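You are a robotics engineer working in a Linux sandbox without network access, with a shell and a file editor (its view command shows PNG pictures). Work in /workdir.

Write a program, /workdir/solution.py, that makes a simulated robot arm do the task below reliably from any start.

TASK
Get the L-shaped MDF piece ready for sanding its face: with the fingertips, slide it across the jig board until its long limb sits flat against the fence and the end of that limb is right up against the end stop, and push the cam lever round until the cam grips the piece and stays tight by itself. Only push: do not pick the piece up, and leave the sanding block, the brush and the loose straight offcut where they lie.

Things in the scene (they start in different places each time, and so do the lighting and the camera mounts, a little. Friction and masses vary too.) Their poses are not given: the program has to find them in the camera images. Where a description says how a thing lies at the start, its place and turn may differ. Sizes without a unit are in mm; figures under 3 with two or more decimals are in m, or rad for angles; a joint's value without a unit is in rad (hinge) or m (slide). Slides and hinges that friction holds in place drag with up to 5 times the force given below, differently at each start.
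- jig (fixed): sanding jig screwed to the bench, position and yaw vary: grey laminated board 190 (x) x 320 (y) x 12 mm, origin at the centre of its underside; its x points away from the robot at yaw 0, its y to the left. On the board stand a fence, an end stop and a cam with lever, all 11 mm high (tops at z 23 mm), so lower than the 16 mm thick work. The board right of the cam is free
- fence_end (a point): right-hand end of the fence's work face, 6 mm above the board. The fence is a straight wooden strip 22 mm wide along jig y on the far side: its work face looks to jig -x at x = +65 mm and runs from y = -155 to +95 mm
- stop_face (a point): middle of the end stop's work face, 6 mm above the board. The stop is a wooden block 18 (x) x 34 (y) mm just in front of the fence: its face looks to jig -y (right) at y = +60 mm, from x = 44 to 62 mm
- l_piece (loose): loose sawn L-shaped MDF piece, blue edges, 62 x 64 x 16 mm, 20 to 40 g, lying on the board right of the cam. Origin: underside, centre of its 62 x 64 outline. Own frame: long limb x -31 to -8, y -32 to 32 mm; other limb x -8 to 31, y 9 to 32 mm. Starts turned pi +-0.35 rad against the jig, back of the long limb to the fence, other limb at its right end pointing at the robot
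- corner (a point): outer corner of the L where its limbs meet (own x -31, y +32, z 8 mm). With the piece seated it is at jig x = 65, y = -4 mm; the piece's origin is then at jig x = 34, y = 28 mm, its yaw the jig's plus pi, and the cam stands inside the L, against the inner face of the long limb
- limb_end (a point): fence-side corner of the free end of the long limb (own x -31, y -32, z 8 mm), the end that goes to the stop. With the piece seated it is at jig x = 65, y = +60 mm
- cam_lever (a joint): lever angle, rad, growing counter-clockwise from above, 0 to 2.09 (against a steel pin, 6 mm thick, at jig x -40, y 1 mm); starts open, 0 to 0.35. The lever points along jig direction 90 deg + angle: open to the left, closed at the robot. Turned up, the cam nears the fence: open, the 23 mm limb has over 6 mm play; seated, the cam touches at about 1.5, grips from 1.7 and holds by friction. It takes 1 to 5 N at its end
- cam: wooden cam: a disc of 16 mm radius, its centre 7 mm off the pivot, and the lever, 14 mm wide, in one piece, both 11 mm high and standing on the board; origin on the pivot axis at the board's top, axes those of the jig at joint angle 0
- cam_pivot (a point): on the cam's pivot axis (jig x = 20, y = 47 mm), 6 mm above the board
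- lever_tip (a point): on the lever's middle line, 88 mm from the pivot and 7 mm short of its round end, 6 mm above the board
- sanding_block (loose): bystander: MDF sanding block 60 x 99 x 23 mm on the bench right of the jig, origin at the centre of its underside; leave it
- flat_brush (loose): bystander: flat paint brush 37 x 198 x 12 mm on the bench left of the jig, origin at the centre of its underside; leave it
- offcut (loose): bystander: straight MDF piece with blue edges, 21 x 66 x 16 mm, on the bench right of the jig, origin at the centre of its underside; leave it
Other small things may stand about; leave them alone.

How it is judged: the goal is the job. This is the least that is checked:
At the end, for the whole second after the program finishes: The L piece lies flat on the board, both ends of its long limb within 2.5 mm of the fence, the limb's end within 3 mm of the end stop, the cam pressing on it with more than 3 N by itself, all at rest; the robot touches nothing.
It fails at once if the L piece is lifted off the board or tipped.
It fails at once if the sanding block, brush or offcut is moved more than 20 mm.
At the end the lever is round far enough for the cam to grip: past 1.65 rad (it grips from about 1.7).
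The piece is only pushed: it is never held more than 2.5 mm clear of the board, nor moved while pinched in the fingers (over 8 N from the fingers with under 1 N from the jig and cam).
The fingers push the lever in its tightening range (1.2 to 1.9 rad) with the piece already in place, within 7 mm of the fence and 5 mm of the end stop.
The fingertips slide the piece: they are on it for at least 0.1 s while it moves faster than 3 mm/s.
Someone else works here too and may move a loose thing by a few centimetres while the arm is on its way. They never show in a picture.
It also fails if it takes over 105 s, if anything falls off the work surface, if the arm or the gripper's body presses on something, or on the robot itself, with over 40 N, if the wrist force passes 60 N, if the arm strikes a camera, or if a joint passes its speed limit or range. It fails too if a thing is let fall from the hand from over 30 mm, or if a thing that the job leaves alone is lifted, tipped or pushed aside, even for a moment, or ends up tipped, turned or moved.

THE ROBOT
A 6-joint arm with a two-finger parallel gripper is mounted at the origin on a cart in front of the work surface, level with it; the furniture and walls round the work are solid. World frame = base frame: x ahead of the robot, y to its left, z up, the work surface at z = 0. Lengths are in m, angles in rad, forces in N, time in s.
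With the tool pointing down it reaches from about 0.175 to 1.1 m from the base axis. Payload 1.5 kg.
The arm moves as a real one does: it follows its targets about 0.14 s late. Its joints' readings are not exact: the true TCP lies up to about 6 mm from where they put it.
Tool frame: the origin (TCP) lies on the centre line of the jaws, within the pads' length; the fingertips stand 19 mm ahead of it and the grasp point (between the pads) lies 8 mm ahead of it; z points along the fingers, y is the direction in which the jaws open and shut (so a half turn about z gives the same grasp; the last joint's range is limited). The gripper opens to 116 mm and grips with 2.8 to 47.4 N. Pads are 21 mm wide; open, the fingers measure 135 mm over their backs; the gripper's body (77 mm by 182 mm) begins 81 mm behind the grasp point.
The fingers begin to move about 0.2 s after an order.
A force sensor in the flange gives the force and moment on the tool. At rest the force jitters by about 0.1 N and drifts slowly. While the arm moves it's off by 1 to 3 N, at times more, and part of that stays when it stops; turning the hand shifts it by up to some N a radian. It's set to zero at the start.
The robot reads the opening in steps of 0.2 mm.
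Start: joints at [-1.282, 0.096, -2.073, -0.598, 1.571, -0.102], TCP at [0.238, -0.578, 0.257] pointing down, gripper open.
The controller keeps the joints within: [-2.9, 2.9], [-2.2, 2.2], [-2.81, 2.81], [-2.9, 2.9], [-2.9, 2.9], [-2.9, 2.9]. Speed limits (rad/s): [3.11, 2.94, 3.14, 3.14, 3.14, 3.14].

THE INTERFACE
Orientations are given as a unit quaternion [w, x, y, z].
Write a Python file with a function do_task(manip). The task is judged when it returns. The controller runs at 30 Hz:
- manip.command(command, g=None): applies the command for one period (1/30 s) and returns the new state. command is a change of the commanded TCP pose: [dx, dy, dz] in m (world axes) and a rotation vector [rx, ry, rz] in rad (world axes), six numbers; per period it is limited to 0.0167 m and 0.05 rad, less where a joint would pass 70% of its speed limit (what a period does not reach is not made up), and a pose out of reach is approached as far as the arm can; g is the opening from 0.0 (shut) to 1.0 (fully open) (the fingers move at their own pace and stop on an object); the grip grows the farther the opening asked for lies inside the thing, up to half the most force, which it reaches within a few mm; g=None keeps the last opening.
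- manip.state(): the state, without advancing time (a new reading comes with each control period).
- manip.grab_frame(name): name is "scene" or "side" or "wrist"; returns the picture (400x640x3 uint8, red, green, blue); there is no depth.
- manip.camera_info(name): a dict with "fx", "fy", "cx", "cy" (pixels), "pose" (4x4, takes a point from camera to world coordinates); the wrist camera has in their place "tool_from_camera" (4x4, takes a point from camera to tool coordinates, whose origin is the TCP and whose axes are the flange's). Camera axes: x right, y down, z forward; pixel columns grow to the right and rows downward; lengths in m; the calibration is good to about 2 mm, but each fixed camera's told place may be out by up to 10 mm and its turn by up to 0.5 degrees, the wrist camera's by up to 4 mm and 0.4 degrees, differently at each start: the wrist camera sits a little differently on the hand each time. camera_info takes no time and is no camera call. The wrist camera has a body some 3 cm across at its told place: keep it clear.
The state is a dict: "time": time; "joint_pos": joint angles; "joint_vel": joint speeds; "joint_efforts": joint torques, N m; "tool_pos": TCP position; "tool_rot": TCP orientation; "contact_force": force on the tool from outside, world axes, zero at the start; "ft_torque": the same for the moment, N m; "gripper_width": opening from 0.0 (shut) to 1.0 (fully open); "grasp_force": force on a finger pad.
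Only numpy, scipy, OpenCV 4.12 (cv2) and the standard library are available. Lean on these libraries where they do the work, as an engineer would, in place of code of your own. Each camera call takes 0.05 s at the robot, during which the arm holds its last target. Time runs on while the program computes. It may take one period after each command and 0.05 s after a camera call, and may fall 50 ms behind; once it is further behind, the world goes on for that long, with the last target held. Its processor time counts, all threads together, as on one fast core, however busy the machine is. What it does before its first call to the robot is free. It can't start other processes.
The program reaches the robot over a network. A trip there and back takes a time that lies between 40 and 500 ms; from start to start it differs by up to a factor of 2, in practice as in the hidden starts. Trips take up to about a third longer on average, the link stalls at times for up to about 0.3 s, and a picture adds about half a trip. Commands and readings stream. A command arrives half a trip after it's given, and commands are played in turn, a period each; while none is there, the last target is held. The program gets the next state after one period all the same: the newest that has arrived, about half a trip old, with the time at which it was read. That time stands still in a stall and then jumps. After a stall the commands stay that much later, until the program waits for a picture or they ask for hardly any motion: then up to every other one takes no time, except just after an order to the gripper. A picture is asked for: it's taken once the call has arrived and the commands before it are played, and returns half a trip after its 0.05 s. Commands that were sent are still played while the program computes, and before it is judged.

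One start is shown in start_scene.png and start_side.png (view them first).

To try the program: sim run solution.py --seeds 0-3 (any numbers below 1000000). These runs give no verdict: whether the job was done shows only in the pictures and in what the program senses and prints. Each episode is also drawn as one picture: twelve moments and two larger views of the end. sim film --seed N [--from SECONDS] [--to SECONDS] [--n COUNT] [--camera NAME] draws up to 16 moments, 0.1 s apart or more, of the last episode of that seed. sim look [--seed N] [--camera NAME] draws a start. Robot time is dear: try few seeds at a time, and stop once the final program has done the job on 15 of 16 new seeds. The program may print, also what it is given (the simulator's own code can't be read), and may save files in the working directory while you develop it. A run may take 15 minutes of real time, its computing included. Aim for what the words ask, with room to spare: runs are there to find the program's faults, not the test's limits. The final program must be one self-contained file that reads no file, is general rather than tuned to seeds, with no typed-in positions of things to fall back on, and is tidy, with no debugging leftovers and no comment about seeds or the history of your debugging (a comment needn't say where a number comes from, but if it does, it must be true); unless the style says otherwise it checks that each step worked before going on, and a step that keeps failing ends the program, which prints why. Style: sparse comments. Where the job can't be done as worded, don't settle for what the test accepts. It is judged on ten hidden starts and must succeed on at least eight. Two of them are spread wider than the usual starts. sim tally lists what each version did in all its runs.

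View /workdir/start_scene.png

View /workdir/start_side.png

```bash
cd /workdir; ls -la; sim --help; sim run --help; sim look --help; sim film --help; nproc; python3 -V
```

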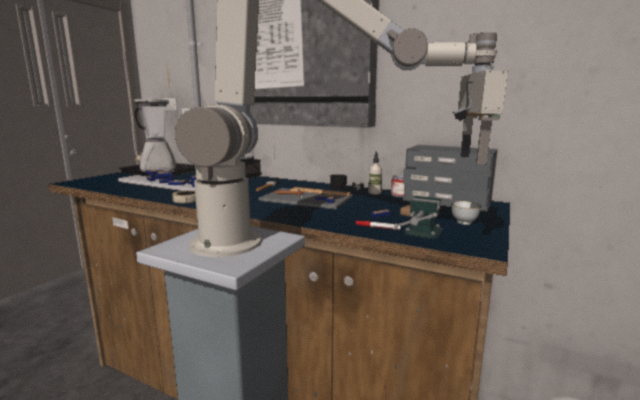

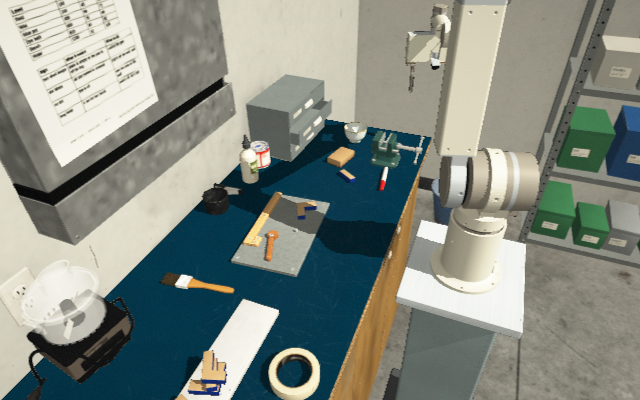

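```text
total 764
drwxr-xr-x  3 agent agent   4096 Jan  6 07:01 .
drwxr-xr-x 23 root  root    4096 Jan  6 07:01 ..
drwxr-xr-x  2 agent agent   4096 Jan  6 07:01 pics
-rw-r--r--  1 agent agent 376073 Jan  1  1970 start_scene.png
-rw-r--r--  1 agent agent 392552 Jan  1  1970 start_side.png
usage: sim [-h] {run,look,film,tally} ...

positional arguments:
  {run,look,film,tally}

options:
  -h, --help            show this help message and exit
usage: sim run [-h] [--seeds SEEDS] [--film] program

positional arguments:
  program

options:
  -h, --help     show this help message and exit
  --seeds SEEDS
  --film
usage: sim look [-h] [--seed SEED] [--camera CAMERA]

options:
  -h, --help       show this help message and exit
  --seed SEED
  --camera CAMERA
usage: sim film [-h] [--seed SEED] [--from START] [--to STOP] [--n N]
                [--camera CAMERA]

options:
  -h, --help       show this help message and exit
  --seed SEED
  --from START
  --to STOP
  --n N
  --camera CAMERA
4
Python 3.13.15
```

```bash
cd /workdir; for s in 1 2 3; do sim look --seed $s --camera side; done; sim look --seed 1 --camera wrist; ls pics
cat > probe.py <<'E'
import numpy as np, cv2
def do_task(m):
    np.set_printoptions(precision=4,suppress=True)
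    print(m.state())
    for n in ("scene","side","wrist"):
        print(n,m.camera_info(n))
E
sim run probe.py --seeds 0-1
```

```text
picture: /workdir/pics/look_1.png
picture: /workdir/pics/look_2.png
picture: /workdir/pics/look_3.png
picture: /workdir/pics/look_4.png
look_1.png
look_2.png
look_3.png
look_4.png
seed 0: ran (1.3 s)
  peaks (forces smoothed over 0.04 s; joint_speed as a share of its limit): {'wrist_N': 0.02, 'joint_speed': 0.0}
  printed:
    {'time': 0.0, 'joint_pos': array([-1.2825,  0.096 , -2.0738, -0.5975,  1.5708, -0.1025]), 'joint_vel': array([ 0.0009, -0.0005, -0.0018, -0.0009, -0.0014,  0.0001]), 'joint_efforts': array([  0.0014, -20.6393,  16.2848,  -2.3624,  -0.0004,   0.0024]), 'tool_pos': array([ 0.2379, -0.5775,  0.2567]), 'tool_rot': array([-0.0005,  0.8309, -0.5564, -0.0006]), 'contact_force': array([0., 0., 0.]), 'ft_torque': array([-0.0001, -0.0009,  0.0005]), 'grasp_force': 0.0, 'gripper_width': 0.9992932253059819}
    scene {'fx': 366.3728435832562, 'fy': 366.3728435832562, 'cx': 326.6886289716244, 'cy': 195.85377963282556, 'pose': array([[ 0.4308, -0.2076,  0.8782, -0.7043],
           [-0.9018, -0.0617,  0.4277, -0.6479],
           [-0.0346, -0.9763, -0.2138,  0.3269],
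           [ 0.    ,  0.    ,  0.    ,  1.    ]])}
    side {'fx': 431.42933737097985, 'fy': 431.42933737097985, 'cx': 319.0063499029793, 'cy': 196.42609158649063, 'pose': array([[-0.9289, -0.2158,  0.3009,  0.0522],
           [-0.3701,  0.5623, -0.7394,  0.9073],
           [-0.0096, -0.7982, -0.6023,  0.8416],
           [ 0.    ,  0.    ,  0.    ,  1.    ]])}
    wrist {'fx': 402.18228146856194, 'fy': 402.18228146856194, 'cx': 315.6758567324747, 'cy': 203.20478233030786, 'tool_from_camera': array([[ 0.0004, -0.9661, -0.2582,  0.077 ],
           [ 1.    ,  0.0006, -0.0008, -0.0186],
           [ 0.0009, -0.2582,  0.9661, -0.1605],
           [ 0.    ,  0.    ,  0.    ,  1.    ]])}
seed 1: ran (1.3 s)
  peaks (forces smoothed over 0.04 s; joint_speed as a share of its limit): {'wrist_N': 0.02, 'joint_speed': 0.0}
  printed:
    {'time': 0.0, 'joint_pos': array([-1.2825,  0.096 , -2.0738, -0.5975,  1.5708, -0.1025]), 'joint_vel': array([-0.0003,  0.0003, -0.0016, -0.0003,  0.0019,  0.0016]), 'joint_efforts': array([  0.0027, -20.6472,  16.2878,  -2.3616,   0.0061,   0.0056]), 'tool_pos': array([ 0.2379, -0.5775,  0.2567]), 'tool_rot': array([-0.0005,  0.8309, -0.5564, -0.0006]), 'contact_force': array([0., 0., 0.]), 'ft_torque': array([0.0102, 0.0068, 0.0038]), 'grasp_force': 0.0, 'gripper_width': 0.9992932253059819}
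    scene {'fx': 366.3728435832562, 'fy': 366.3728435832562, 'cx': 326.6886289716244, 'cy': 195.85377963282556, 'pose': array([[ 0.4403, -0.1944,  0.8765, -0.6864],
           [-0.8978, -0.0891,  0.4312, -0.6284],
           [-0.0057, -0.9769, -0.2138,  0.3257],
           [ 0.    ,  0.    ,  0.    ,  1.    ]])}
    side {'fx': 431.42933737097985, 'fy': 431.42933737097985, 'cx': 319.0063499029793, 'cy': 196.42609158649063, 'pose': array([[-0.9361, -0.2126,  0.2802,  0.0699],
           [-0.3517,  0.5759, -0.738 ,  0.9119],
           [-0.0045, -0.7894, -0.6138,  0.8653],
           [ 0.    ,  0.    ,  0.    ,  1.    ]])}
    wrist {'fx': 402.18228146856194, 'fy': 402.18228146856194, 'cx': 315.6758567324747, 'cy': 203.20478233030786, 'tool_from_camera': array([[ 0.0004, -0.9661, -0.2582,  0.077 ],
           [ 1.    ,  0.0006, -0.0008, -0.0186],
           [ 0.0009, -0.2582,  0.9661, -0.1605],
           [ 0.    ,  0.    ,  0.    ,  1.    ]])}
2 run
```

```bash
cd /workdir; python3 -c "
import cv2,numpy as np
a=[cv2.imread(f'pics/look_{i}.png') for i in (1,2,3,4)]
print([x.shape for x in a])
cv2.imwrite('m.png',np.vstack([np.hstack(a[:2]),np.hstack(a[2:])]))"; ls pics
```

View /workdir/m.png

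```text
[(400, 640, 3), (400, 640, 3), (400, 640, 3), (400, 640, 3)]
look_1.png
look_2.png
look_3.png
look_4.png
```

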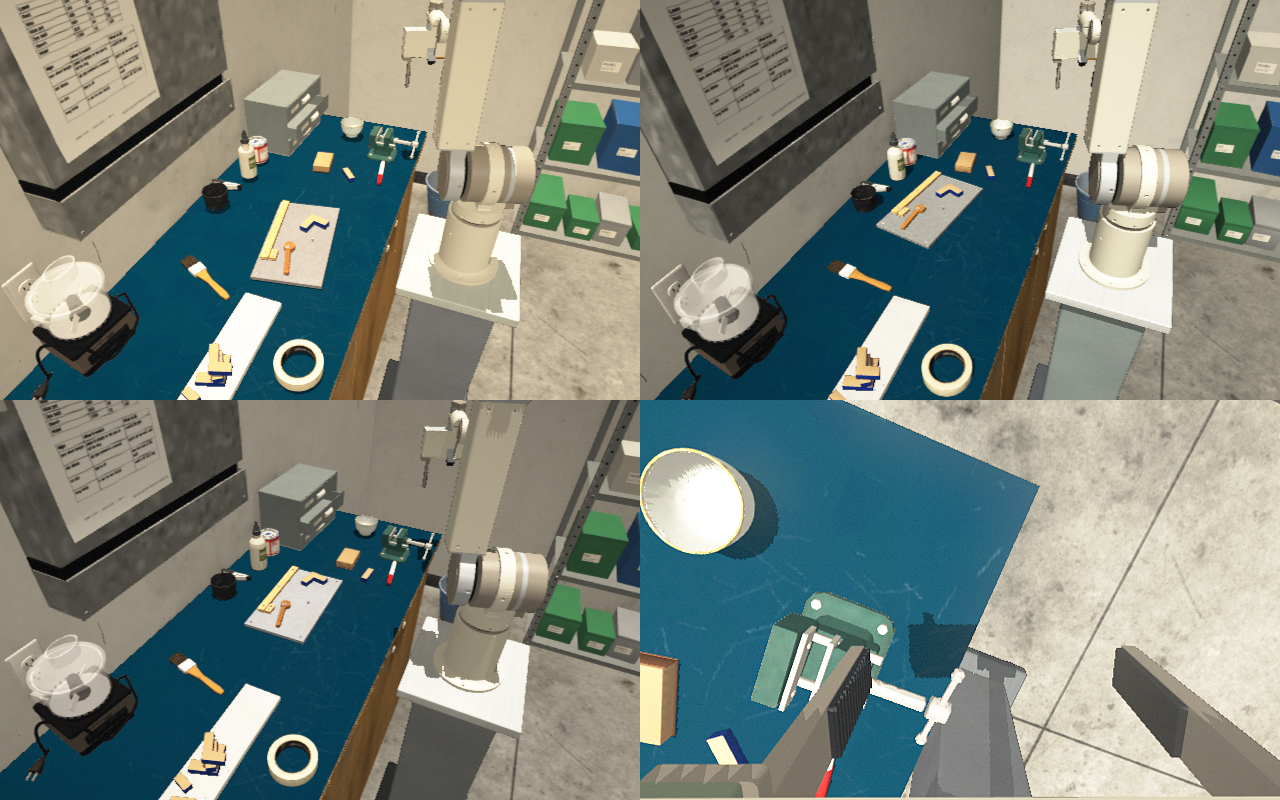

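```bash
cd /workdir; mkdir -p d; cat > probe.py <<'E'
import numpy as np, cv2, pickle, time
from scipy.spatial.transform import Rotation as Rot
def R_of(q): return Rot.from_quat([q[1],q[2],q[3],q[0]])
def do_task(m):
    np.set_printoptions(precision=4,suppress=True)
    s=m.state(); P=[np.array(s['tool_pos']),R_of(s['tool_rot'])]
    log=[]; recs=[]
    def go(p,yaw,v=0.25,g=None,tilt=0):
        R=Rot.from_euler('z',yaw)*Rot.from_euler('y',tilt)*Rot.from_euler('x',np.pi)
        d=np.array(p)-P[0]; r=(R*P[1].inv()).as_rotvec()
        n=int(max(np.linalg.norm(d)/v,np.linalg.norm(r)/0.8,0.3)*30*1.5)
        u=np.linspace(0,1,n+1); u=u*u*(3-2*u)
        for k in np.diff(u): s=m.command(np.r_[d*k,r*k],g)
        P[0]=np.array(p,float);P[1]=R
    def wait(n,g=None):
        for i in range(n): s=m.command(np.zeros(6),g)
    def shot(cam='wrist'):
        t=m.state()['time']
        im=m.grab_frame(cam); s=m.command(np.zeros(6)); print(t,s['time'],s['tool_pos'],P[0],s['contact_force'],s['gripper_width'])
        recs.append(dict(im=im,s=s,cam=cam,info=m.camera_info(cam)))
    shot('side')
    go([0.42,0,0.22],0); wait(20); shot()
    wait(30,0.0); shot()
    go([0.42,0,0.12],0); wait(20); shot()
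    wait(30,0.3); shot()
    go([0.42,-0.04,0.08],0); wait(20); shot()
    wait(30,1.0); shot()
    tag=int(abs(recs[0]['info']['pose'][0,3])*1e5)
    pickle.dump(recs,open(f'd/p{tag}.pkl','wb')); print(tag)
E
sim run probe.py --seeds 0-2; ls d
```

```text
seed 0: ran (12.67 s)
  peaks (forces smoothed over 0.04 s; joint_speed as a share of its limit): {'wrist_N': 1.26, 'joint_speed': 0.27}
  printed:
    0.0 0.1833 [ 0.2379 -0.5775  0.2567] [ 0.2379 -0.5775  0.2567] [ 0.1119  0.1596 -0.0193] 0.9992932253059819
    4.4833 4.725 [ 0.4201 -0.0004  0.2208] [0.42 0.   0.22] [-6.024  -2.4604 -0.2552] 0.9992932253059819
    5.725 5.9667 [ 0.4201 -0.0003  0.2208] [0.42 0.   0.22] [-6.3148 -2.7627 -0.0388] 0.014738838131356664
    7.2333 7.475 [ 0.4203 -0.0003  0.1209] [0.42 0.   0.12] [-5.7361 -2.4271 -0.165 ] 0.004421651439406999
    8.475 8.7083 [ 0.4201 -0.0002  0.1208] [0.42 0.   0.12] [-5.6314 -2.5316 -0.0282] 0.300672297879676
    9.8083 10.0417 [ 0.42   -0.0403  0.0809] [ 0.42 -0.04  0.08] [-6.3923 -2.4901  0.1099] 0.300672297879676
    11.0417 11.275 [ 0.4198 -0.0403  0.0806] [ 0.42 -0.04  0.08] [-6.3064 -2.4495  0.0284] 0.9992932253059819
    5216
seed 1: ran (12.71 s)
  peaks (forces smoothed over 0.04 s; joint_speed as a share of its limit): {'wrist_N': 1.25, 'joint_speed': 0.27}
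  printed:
    0.0 0.1833 [ 0.2379 -0.5775  0.2567] [ 0.2379 -0.5775  0.2567] [0.0783 0.0812 0.0712] 0.9992932253059819
    4.4833 4.725 [ 0.4201 -0.0004  0.2208] [0.42 0.   0.22] [ 1.3159  4.1177 -0.1698] 0.9992932253059819
    5.725 5.9667 [ 0.4201 -0.0003  0.2208] [0.42 0.   0.22] [ 1.0394  4.3585 -0.0286] 0.014738838131356664
    7.2333 7.4833 [ 0.4203 -0.0003  0.1209] [0.42 0.   0.12] [1.4848 4.2315 0.2955] 0.004421651439406999
    8.4833 8.725 [ 0.4201 -0.0003  0.1208] [0.42 0.   0.12] [1.7361 4.2649 0.29  ] 0.300672297879676
    9.825 10.0667 [ 0.42   -0.0403  0.0808] [ 0.42 -0.04  0.08] [ 1.5145  4.5543 -0.0288] 0.300672297879676
    11.0667 11.3083 [ 0.4199 -0.0403  0.0806] [ 0.42 -0.04  0.08] [1.5455 4.3431 0.1345] 0.9992932253059819
    6985
seed 2: ran (13.22 s)
  peaks (forces smoothed over 0.04 s; joint_speed as a share of its limit): {'wrist_N': 1.17, 'joint_speed': 0.27}
  printed:
    0.0 0.225 [ 0.2379 -0.5775  0.2567] [ 0.2379 -0.5775  0.2567] [-0.1945 -0.0049 -0.1261] 0.9992932253059819
    4.525 4.8417 [ 0.4201 -0.0004  0.2208] [0.42 0.   0.22] [0.1051 1.5552 0.1927] 0.9992932253059819
    5.8417 6.15 [ 0.4201 -0.0003  0.2208] [0.42 0.   0.22] [0.0488 1.4171 0.2575] 0.013264954318220997
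    7.4167 7.7333 [ 0.4202 -0.0003  0.1208] [0.42 0.   0.12] [-0.1047  1.4089  0.0828] 0.004421651439406999
    8.725 9.05 [ 0.4201 -0.0002  0.1207] [0.42 0.   0.12] [ 0.0943  1.328  -0.0357] 0.300672297879676
    10.1417 10.4583 [ 0.4199 -0.0403  0.0807] [ 0.42 -0.04  0.08] [-0.1024  1.3762 -0.0611] 0.300672297879676
    11.4583 11.7667 [ 0.4199 -0.0403  0.0806] [ 0.42 -0.04  0.08] [-0.2699  1.5814 -0.0633] 0.9992932253059819
    7604
seed 0 drawn, picture: /workdir/pics/film_5_0.png
seed 1 drawn, picture: /workdir/pics/film_5_1.png
seed 2 drawn, picture: /workdir/pics/film_5_2.png
3 run
p5216.pkl
p6985.pkl
p7604.pkl
```

```bash
cd /workdir; python3 -c "
import cv2,numpy as np,pickle
for t in (5216,6985,7604):
  r=pickle.load(open(f'd/p{t}.pkl','rb'))
  a=[x['im'][:,:,::-1] for x in r[1:]]
  cv2.imwrite(f'm{t}.png',np.vstack([np.hstack(a[i:i+2]) for i in (0,2,4)]))"
```

View /workdir/m5216.png

View /workdir/m6985.png

View /workdir/m7604.png

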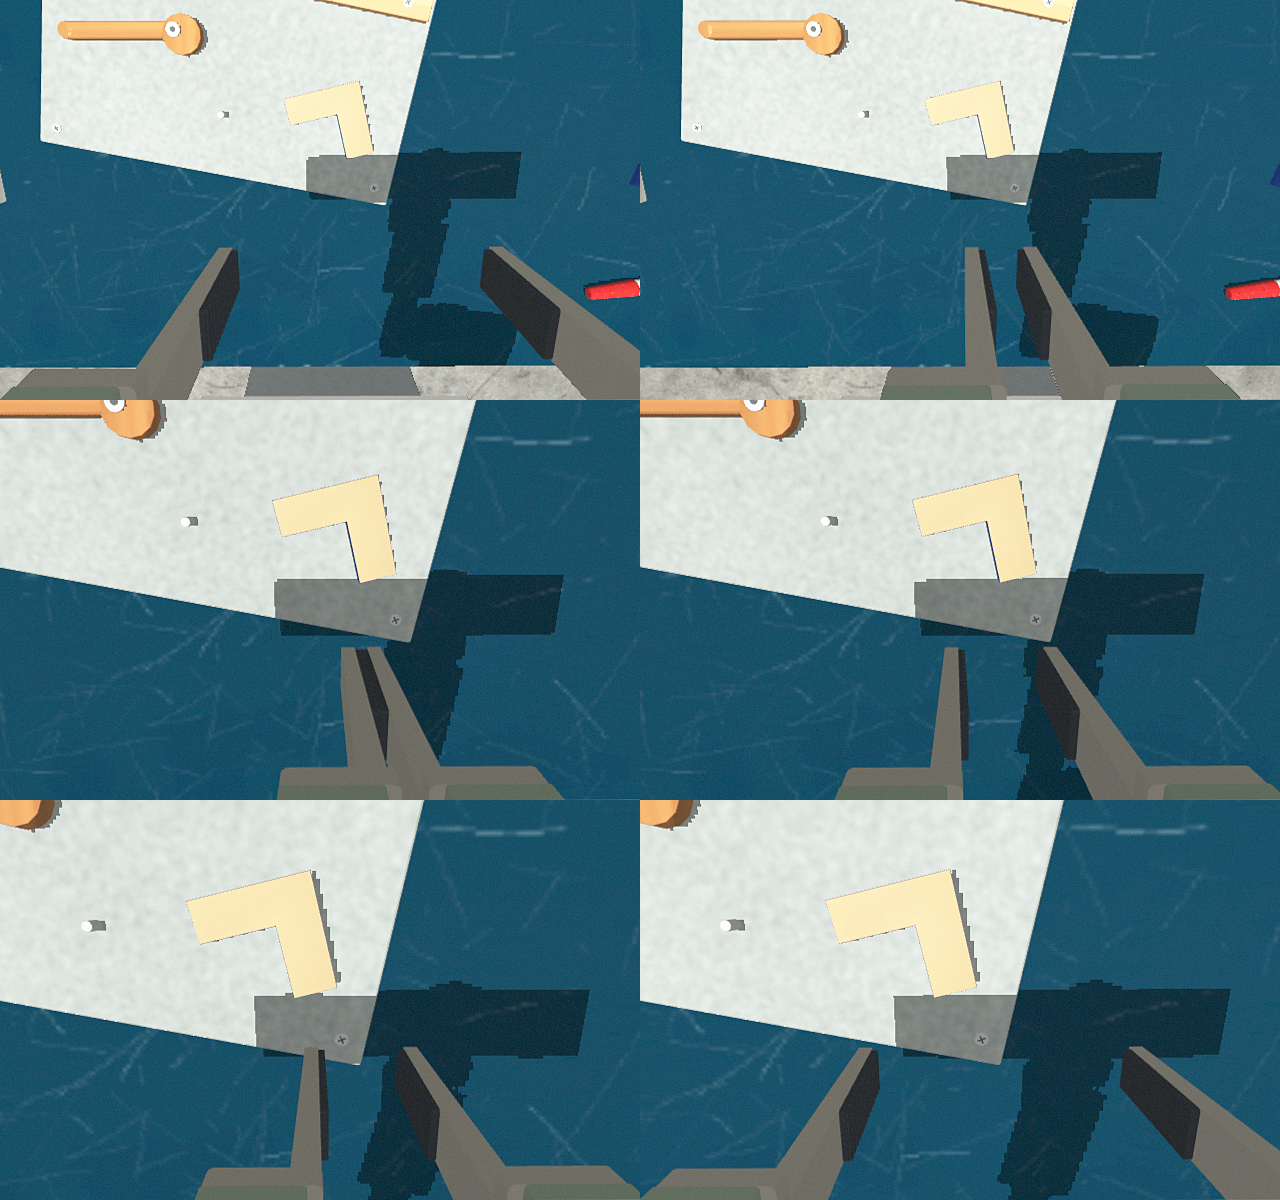

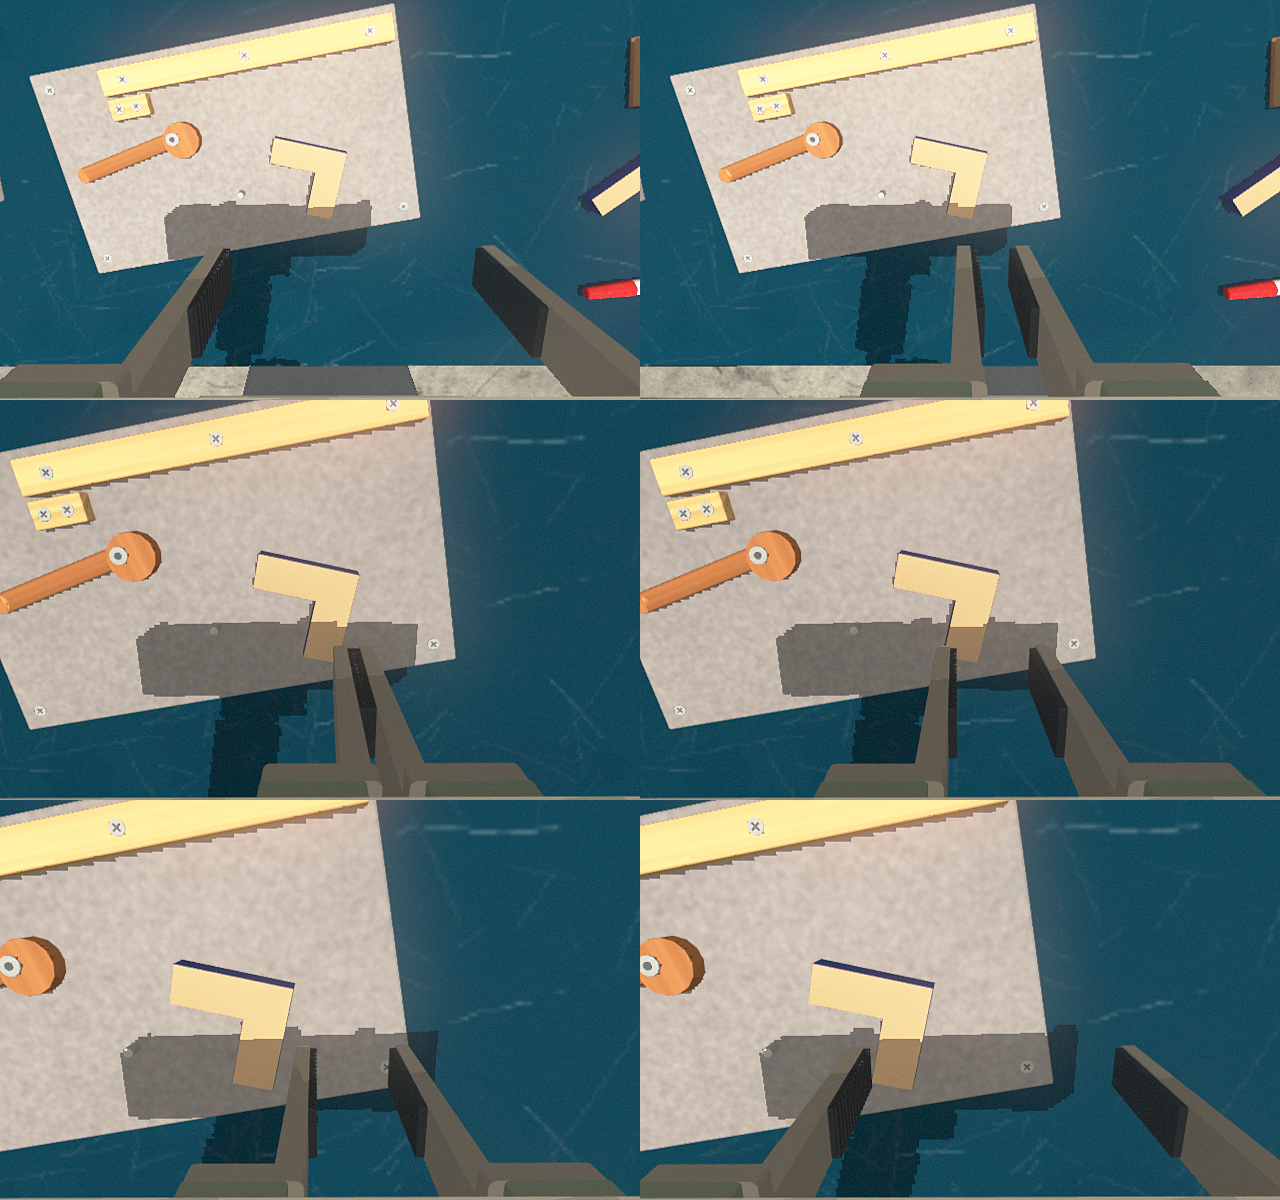

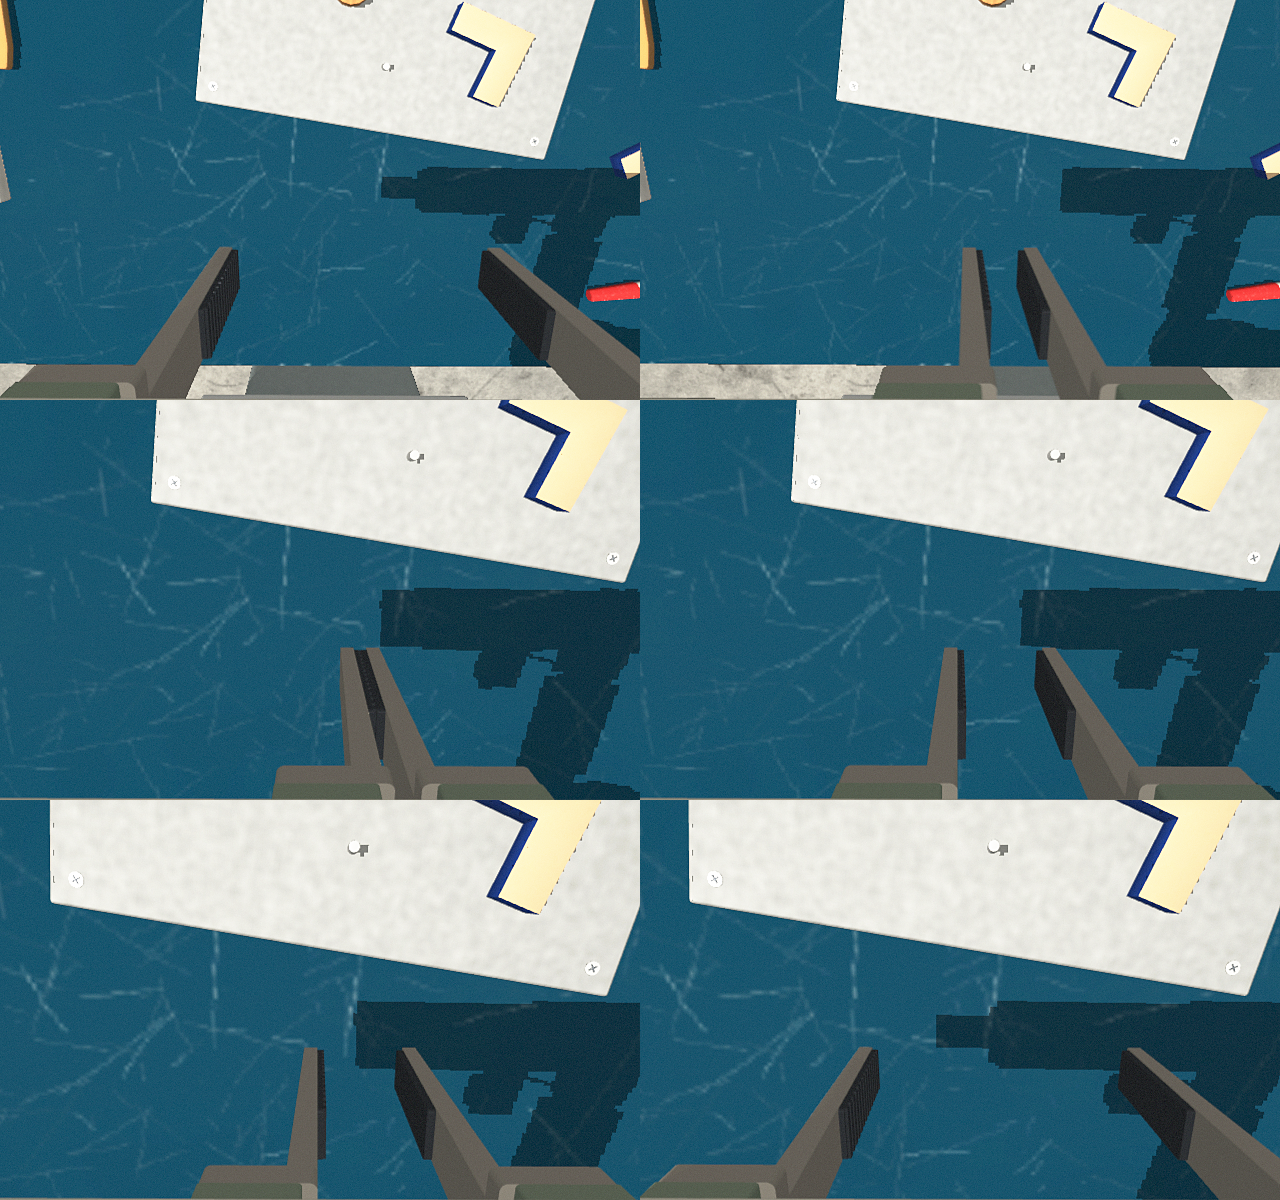

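```bash
cd /workdir; python3 -c "
import cv2,numpy as np,pickle
rows=[]
for t in (5216,6985,7604):
  r=pickle.load(open(f'd/p{t}.pkl','rb'))
  a=[r[1]['im'][235:375,160:260],r[1]['im'][235:375,465:575],r[3]['im'][235:375,320:420]]
  rows.append(cv2.resize(np.hstack(a)[:,:,::-1],None,fx=4,fy=4,interpolation=cv2.INTER_NEAREST))
cv2.imwrite('m.png',np.vstack(rows[:2]))
r=pickle.load(open(f'd/p6985.pkl','rb'))
cv2.imwrite('m2.png',cv2.resize(r[3]['im'][40:280,0:380,::-1],None,fx=4,fy=4,interpolation=cv2.INTER_NEAREST))
"
```

View /workdir/m.png

View /workdir/m2.png

View /workdir/pics/film_5_1.png

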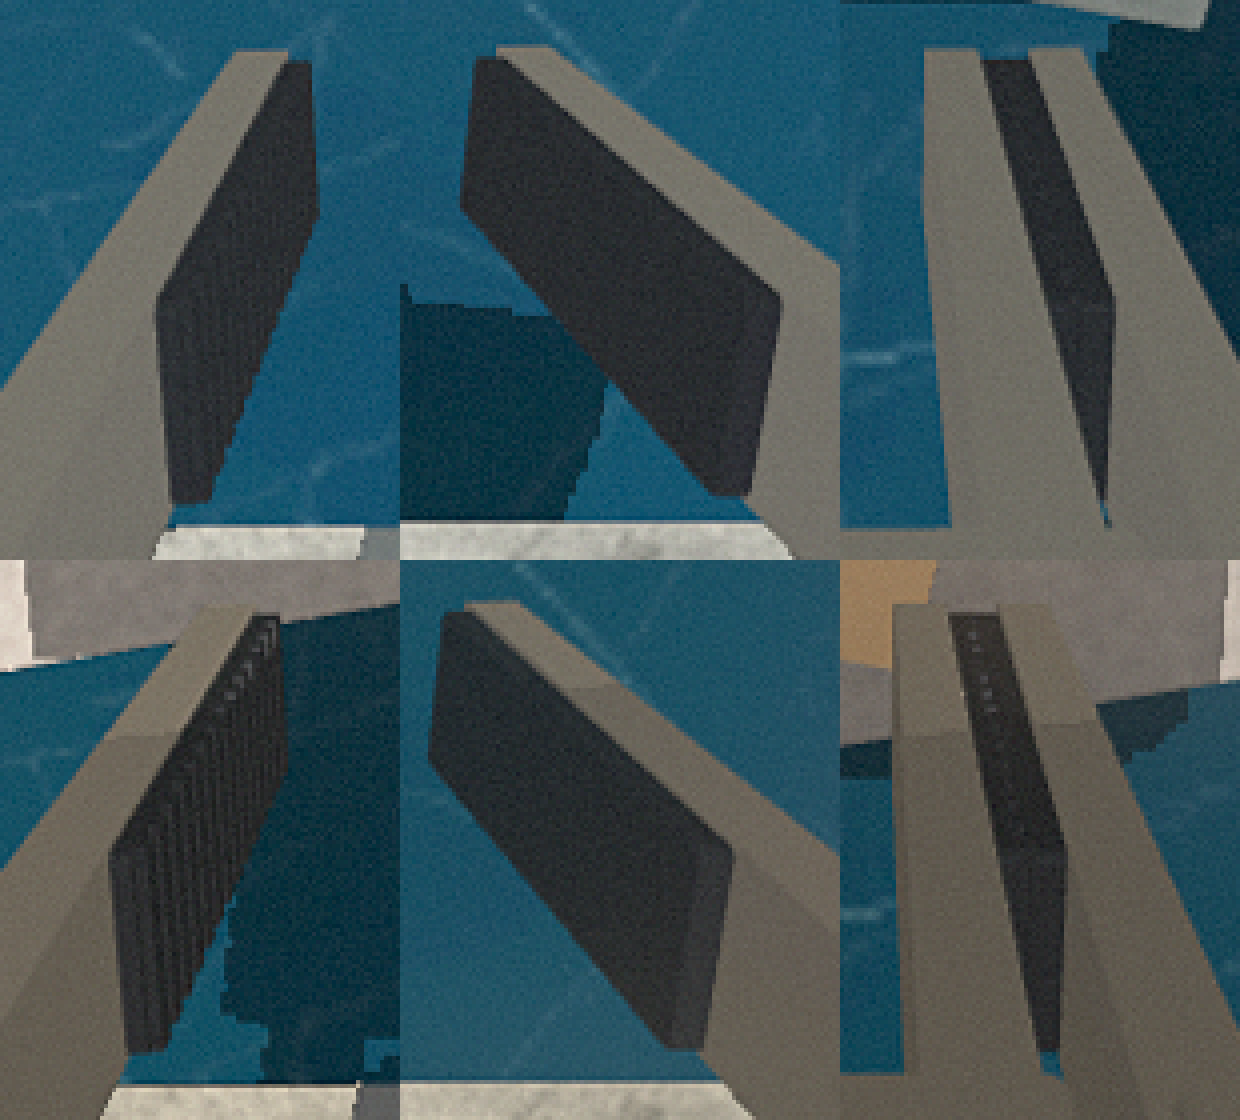

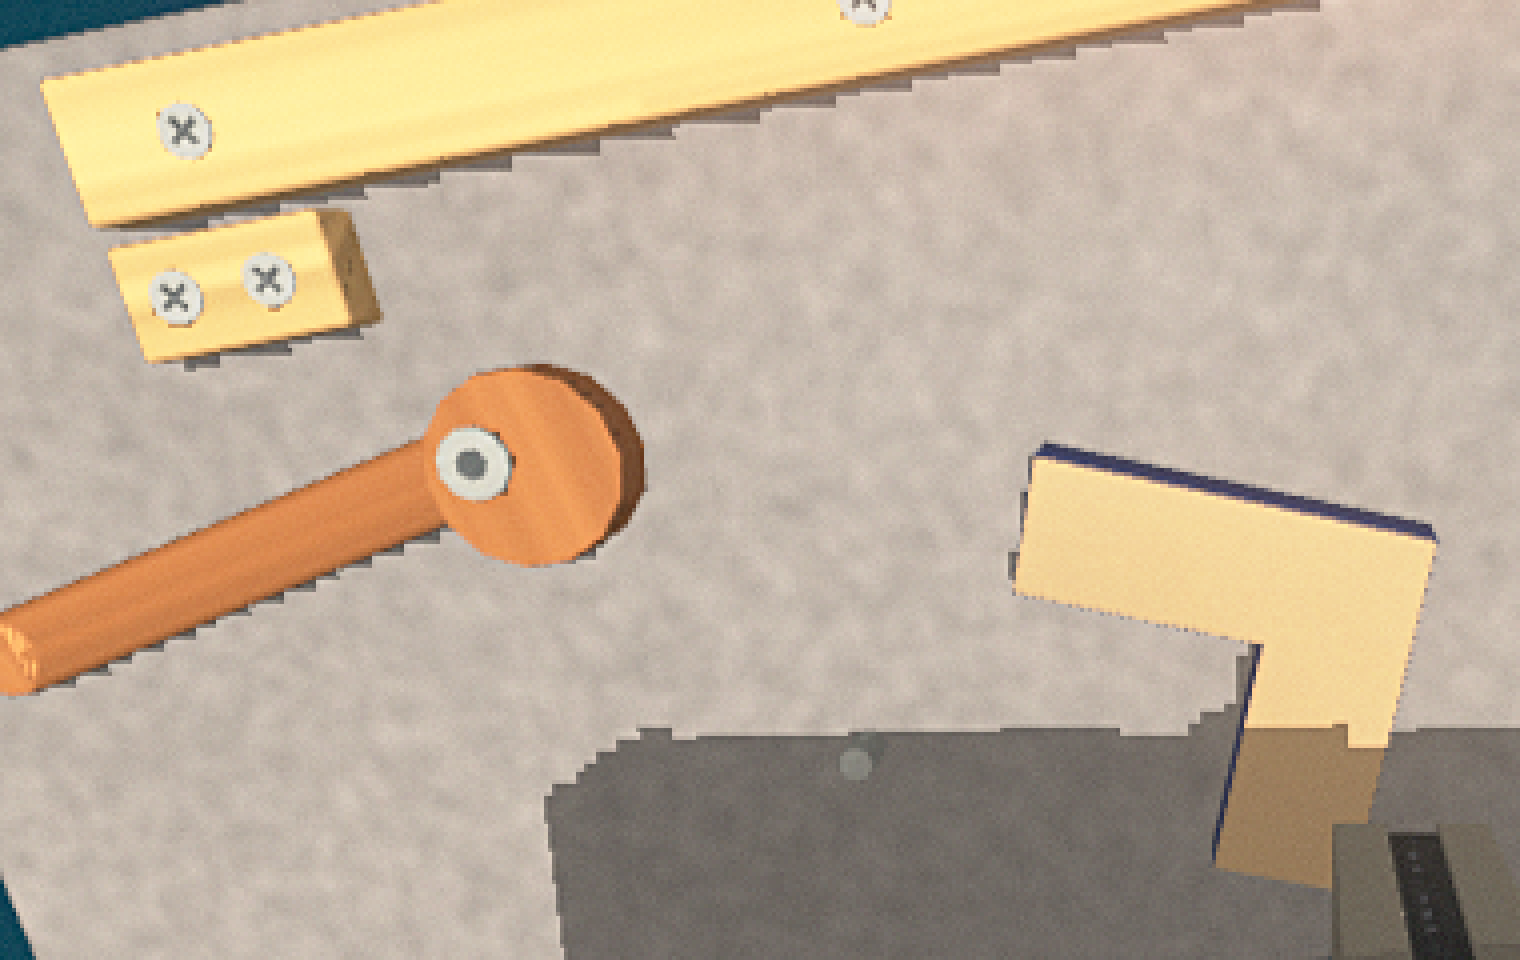

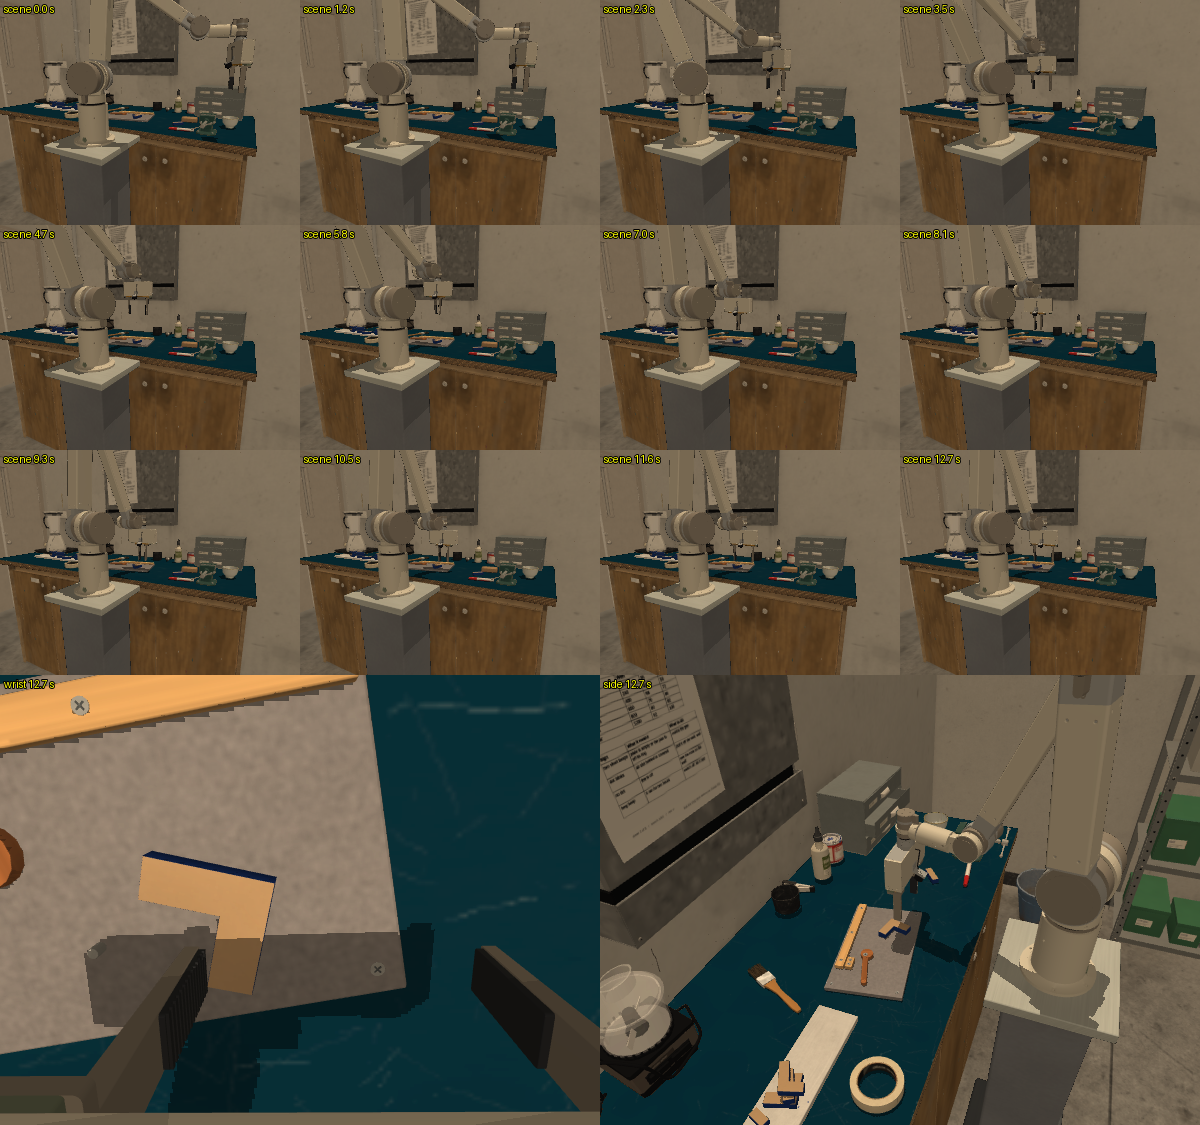

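```bash
cd /workdir; mkdir -p lk; for s in $(seq 0 23); do f=$(sim look --seed $s --camera wrist | awk '{print $2}'); cp $f lk/w$s.png; done
cat > fing.py <<'E'
import numpy as np, cv2
from scipy.ndimage import map_coordinates
from scipy.optimize import least_squares
from scipy.spatial.transform import Rotation as Rot
import pickle
info=pickle.load(open('d/p5216.pkl','rb'))[1]['info']
T0=np.array(info['tool_from_camera'])
def proj(P,T):
    c=(P-T[:3,3])@T[:3,:3]
    return np.c_[c[:,0]/c[:,2]*info['fx']+info['cx'],c[:,1]/c[:,2]*info['fy']+info['cy']]
def back(uv,axis,val):
    d=T0[:3,:3]@[(uv[0]-info['cx'])/info['fx'],(uv[1]-info['cy'])/info['fy'],1]
    return (T0[:3,3]+d*(val-T0[axis,3])/d[axis])*1000
if __name__=='__main__':
  np.set_printoptions(precision=1,suppress=True)
  print(T0*1000)
  for uv in [(231.7,247.3),(231.5,250.5),(199,309.5),(199,312),(203,360.5)]: print(back(uv,1,-.061))
  for uv in [(489,246.3),(559.7,308.5),(551.7,358)]: print(back(uv,1,.061))
  for uv in [(237.3,250),(239.3,288.5),(212,360.3)]: print(back(uv,1,-.058))
  for uv in [(483.7,249.3),(479.7,286.5),(542.5,358.3)]: print(back(uv,1,.058))
  a=[cv2.imread(f'lk/w{s}.png')[200:,100:] for s in range(24)]
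  cv2.imwrite('m.png',cv2.resize(np.vstack([np.hstack(a[i:i+4]) for i in range(0,24,4)]),None,fx=.7,fy=.7))
E
python3 fing.py
```

View /workdir/m.png

```text
[[   0.4 -966.1 -258.2   77. ]
 [1000.     0.6   -0.8  -18.6]
 [   0.9 -258.2  966.1 -160.5]
 [   0.     0.     0.  1000. ]]
[  3.2 -61.   29.4]
[  1.8 -61.   28.5]
[  2.  -61.  -29.5]
[  1.1 -61.  -29.8]
[-19.2 -61.  -29.8]
[10.1 61.  13.1]
[  9.9  61.  -42.5]
[ -8.5  61.  -42.8]
[  2.2 -58.   28.2]
[-18.9 -58.   28. ]
[-20.1 -58.  -28.5]
[ 9.2 58.  11.5]
[-9.2 58.  11.1]
[ -8.7  58.  -42.7]
```

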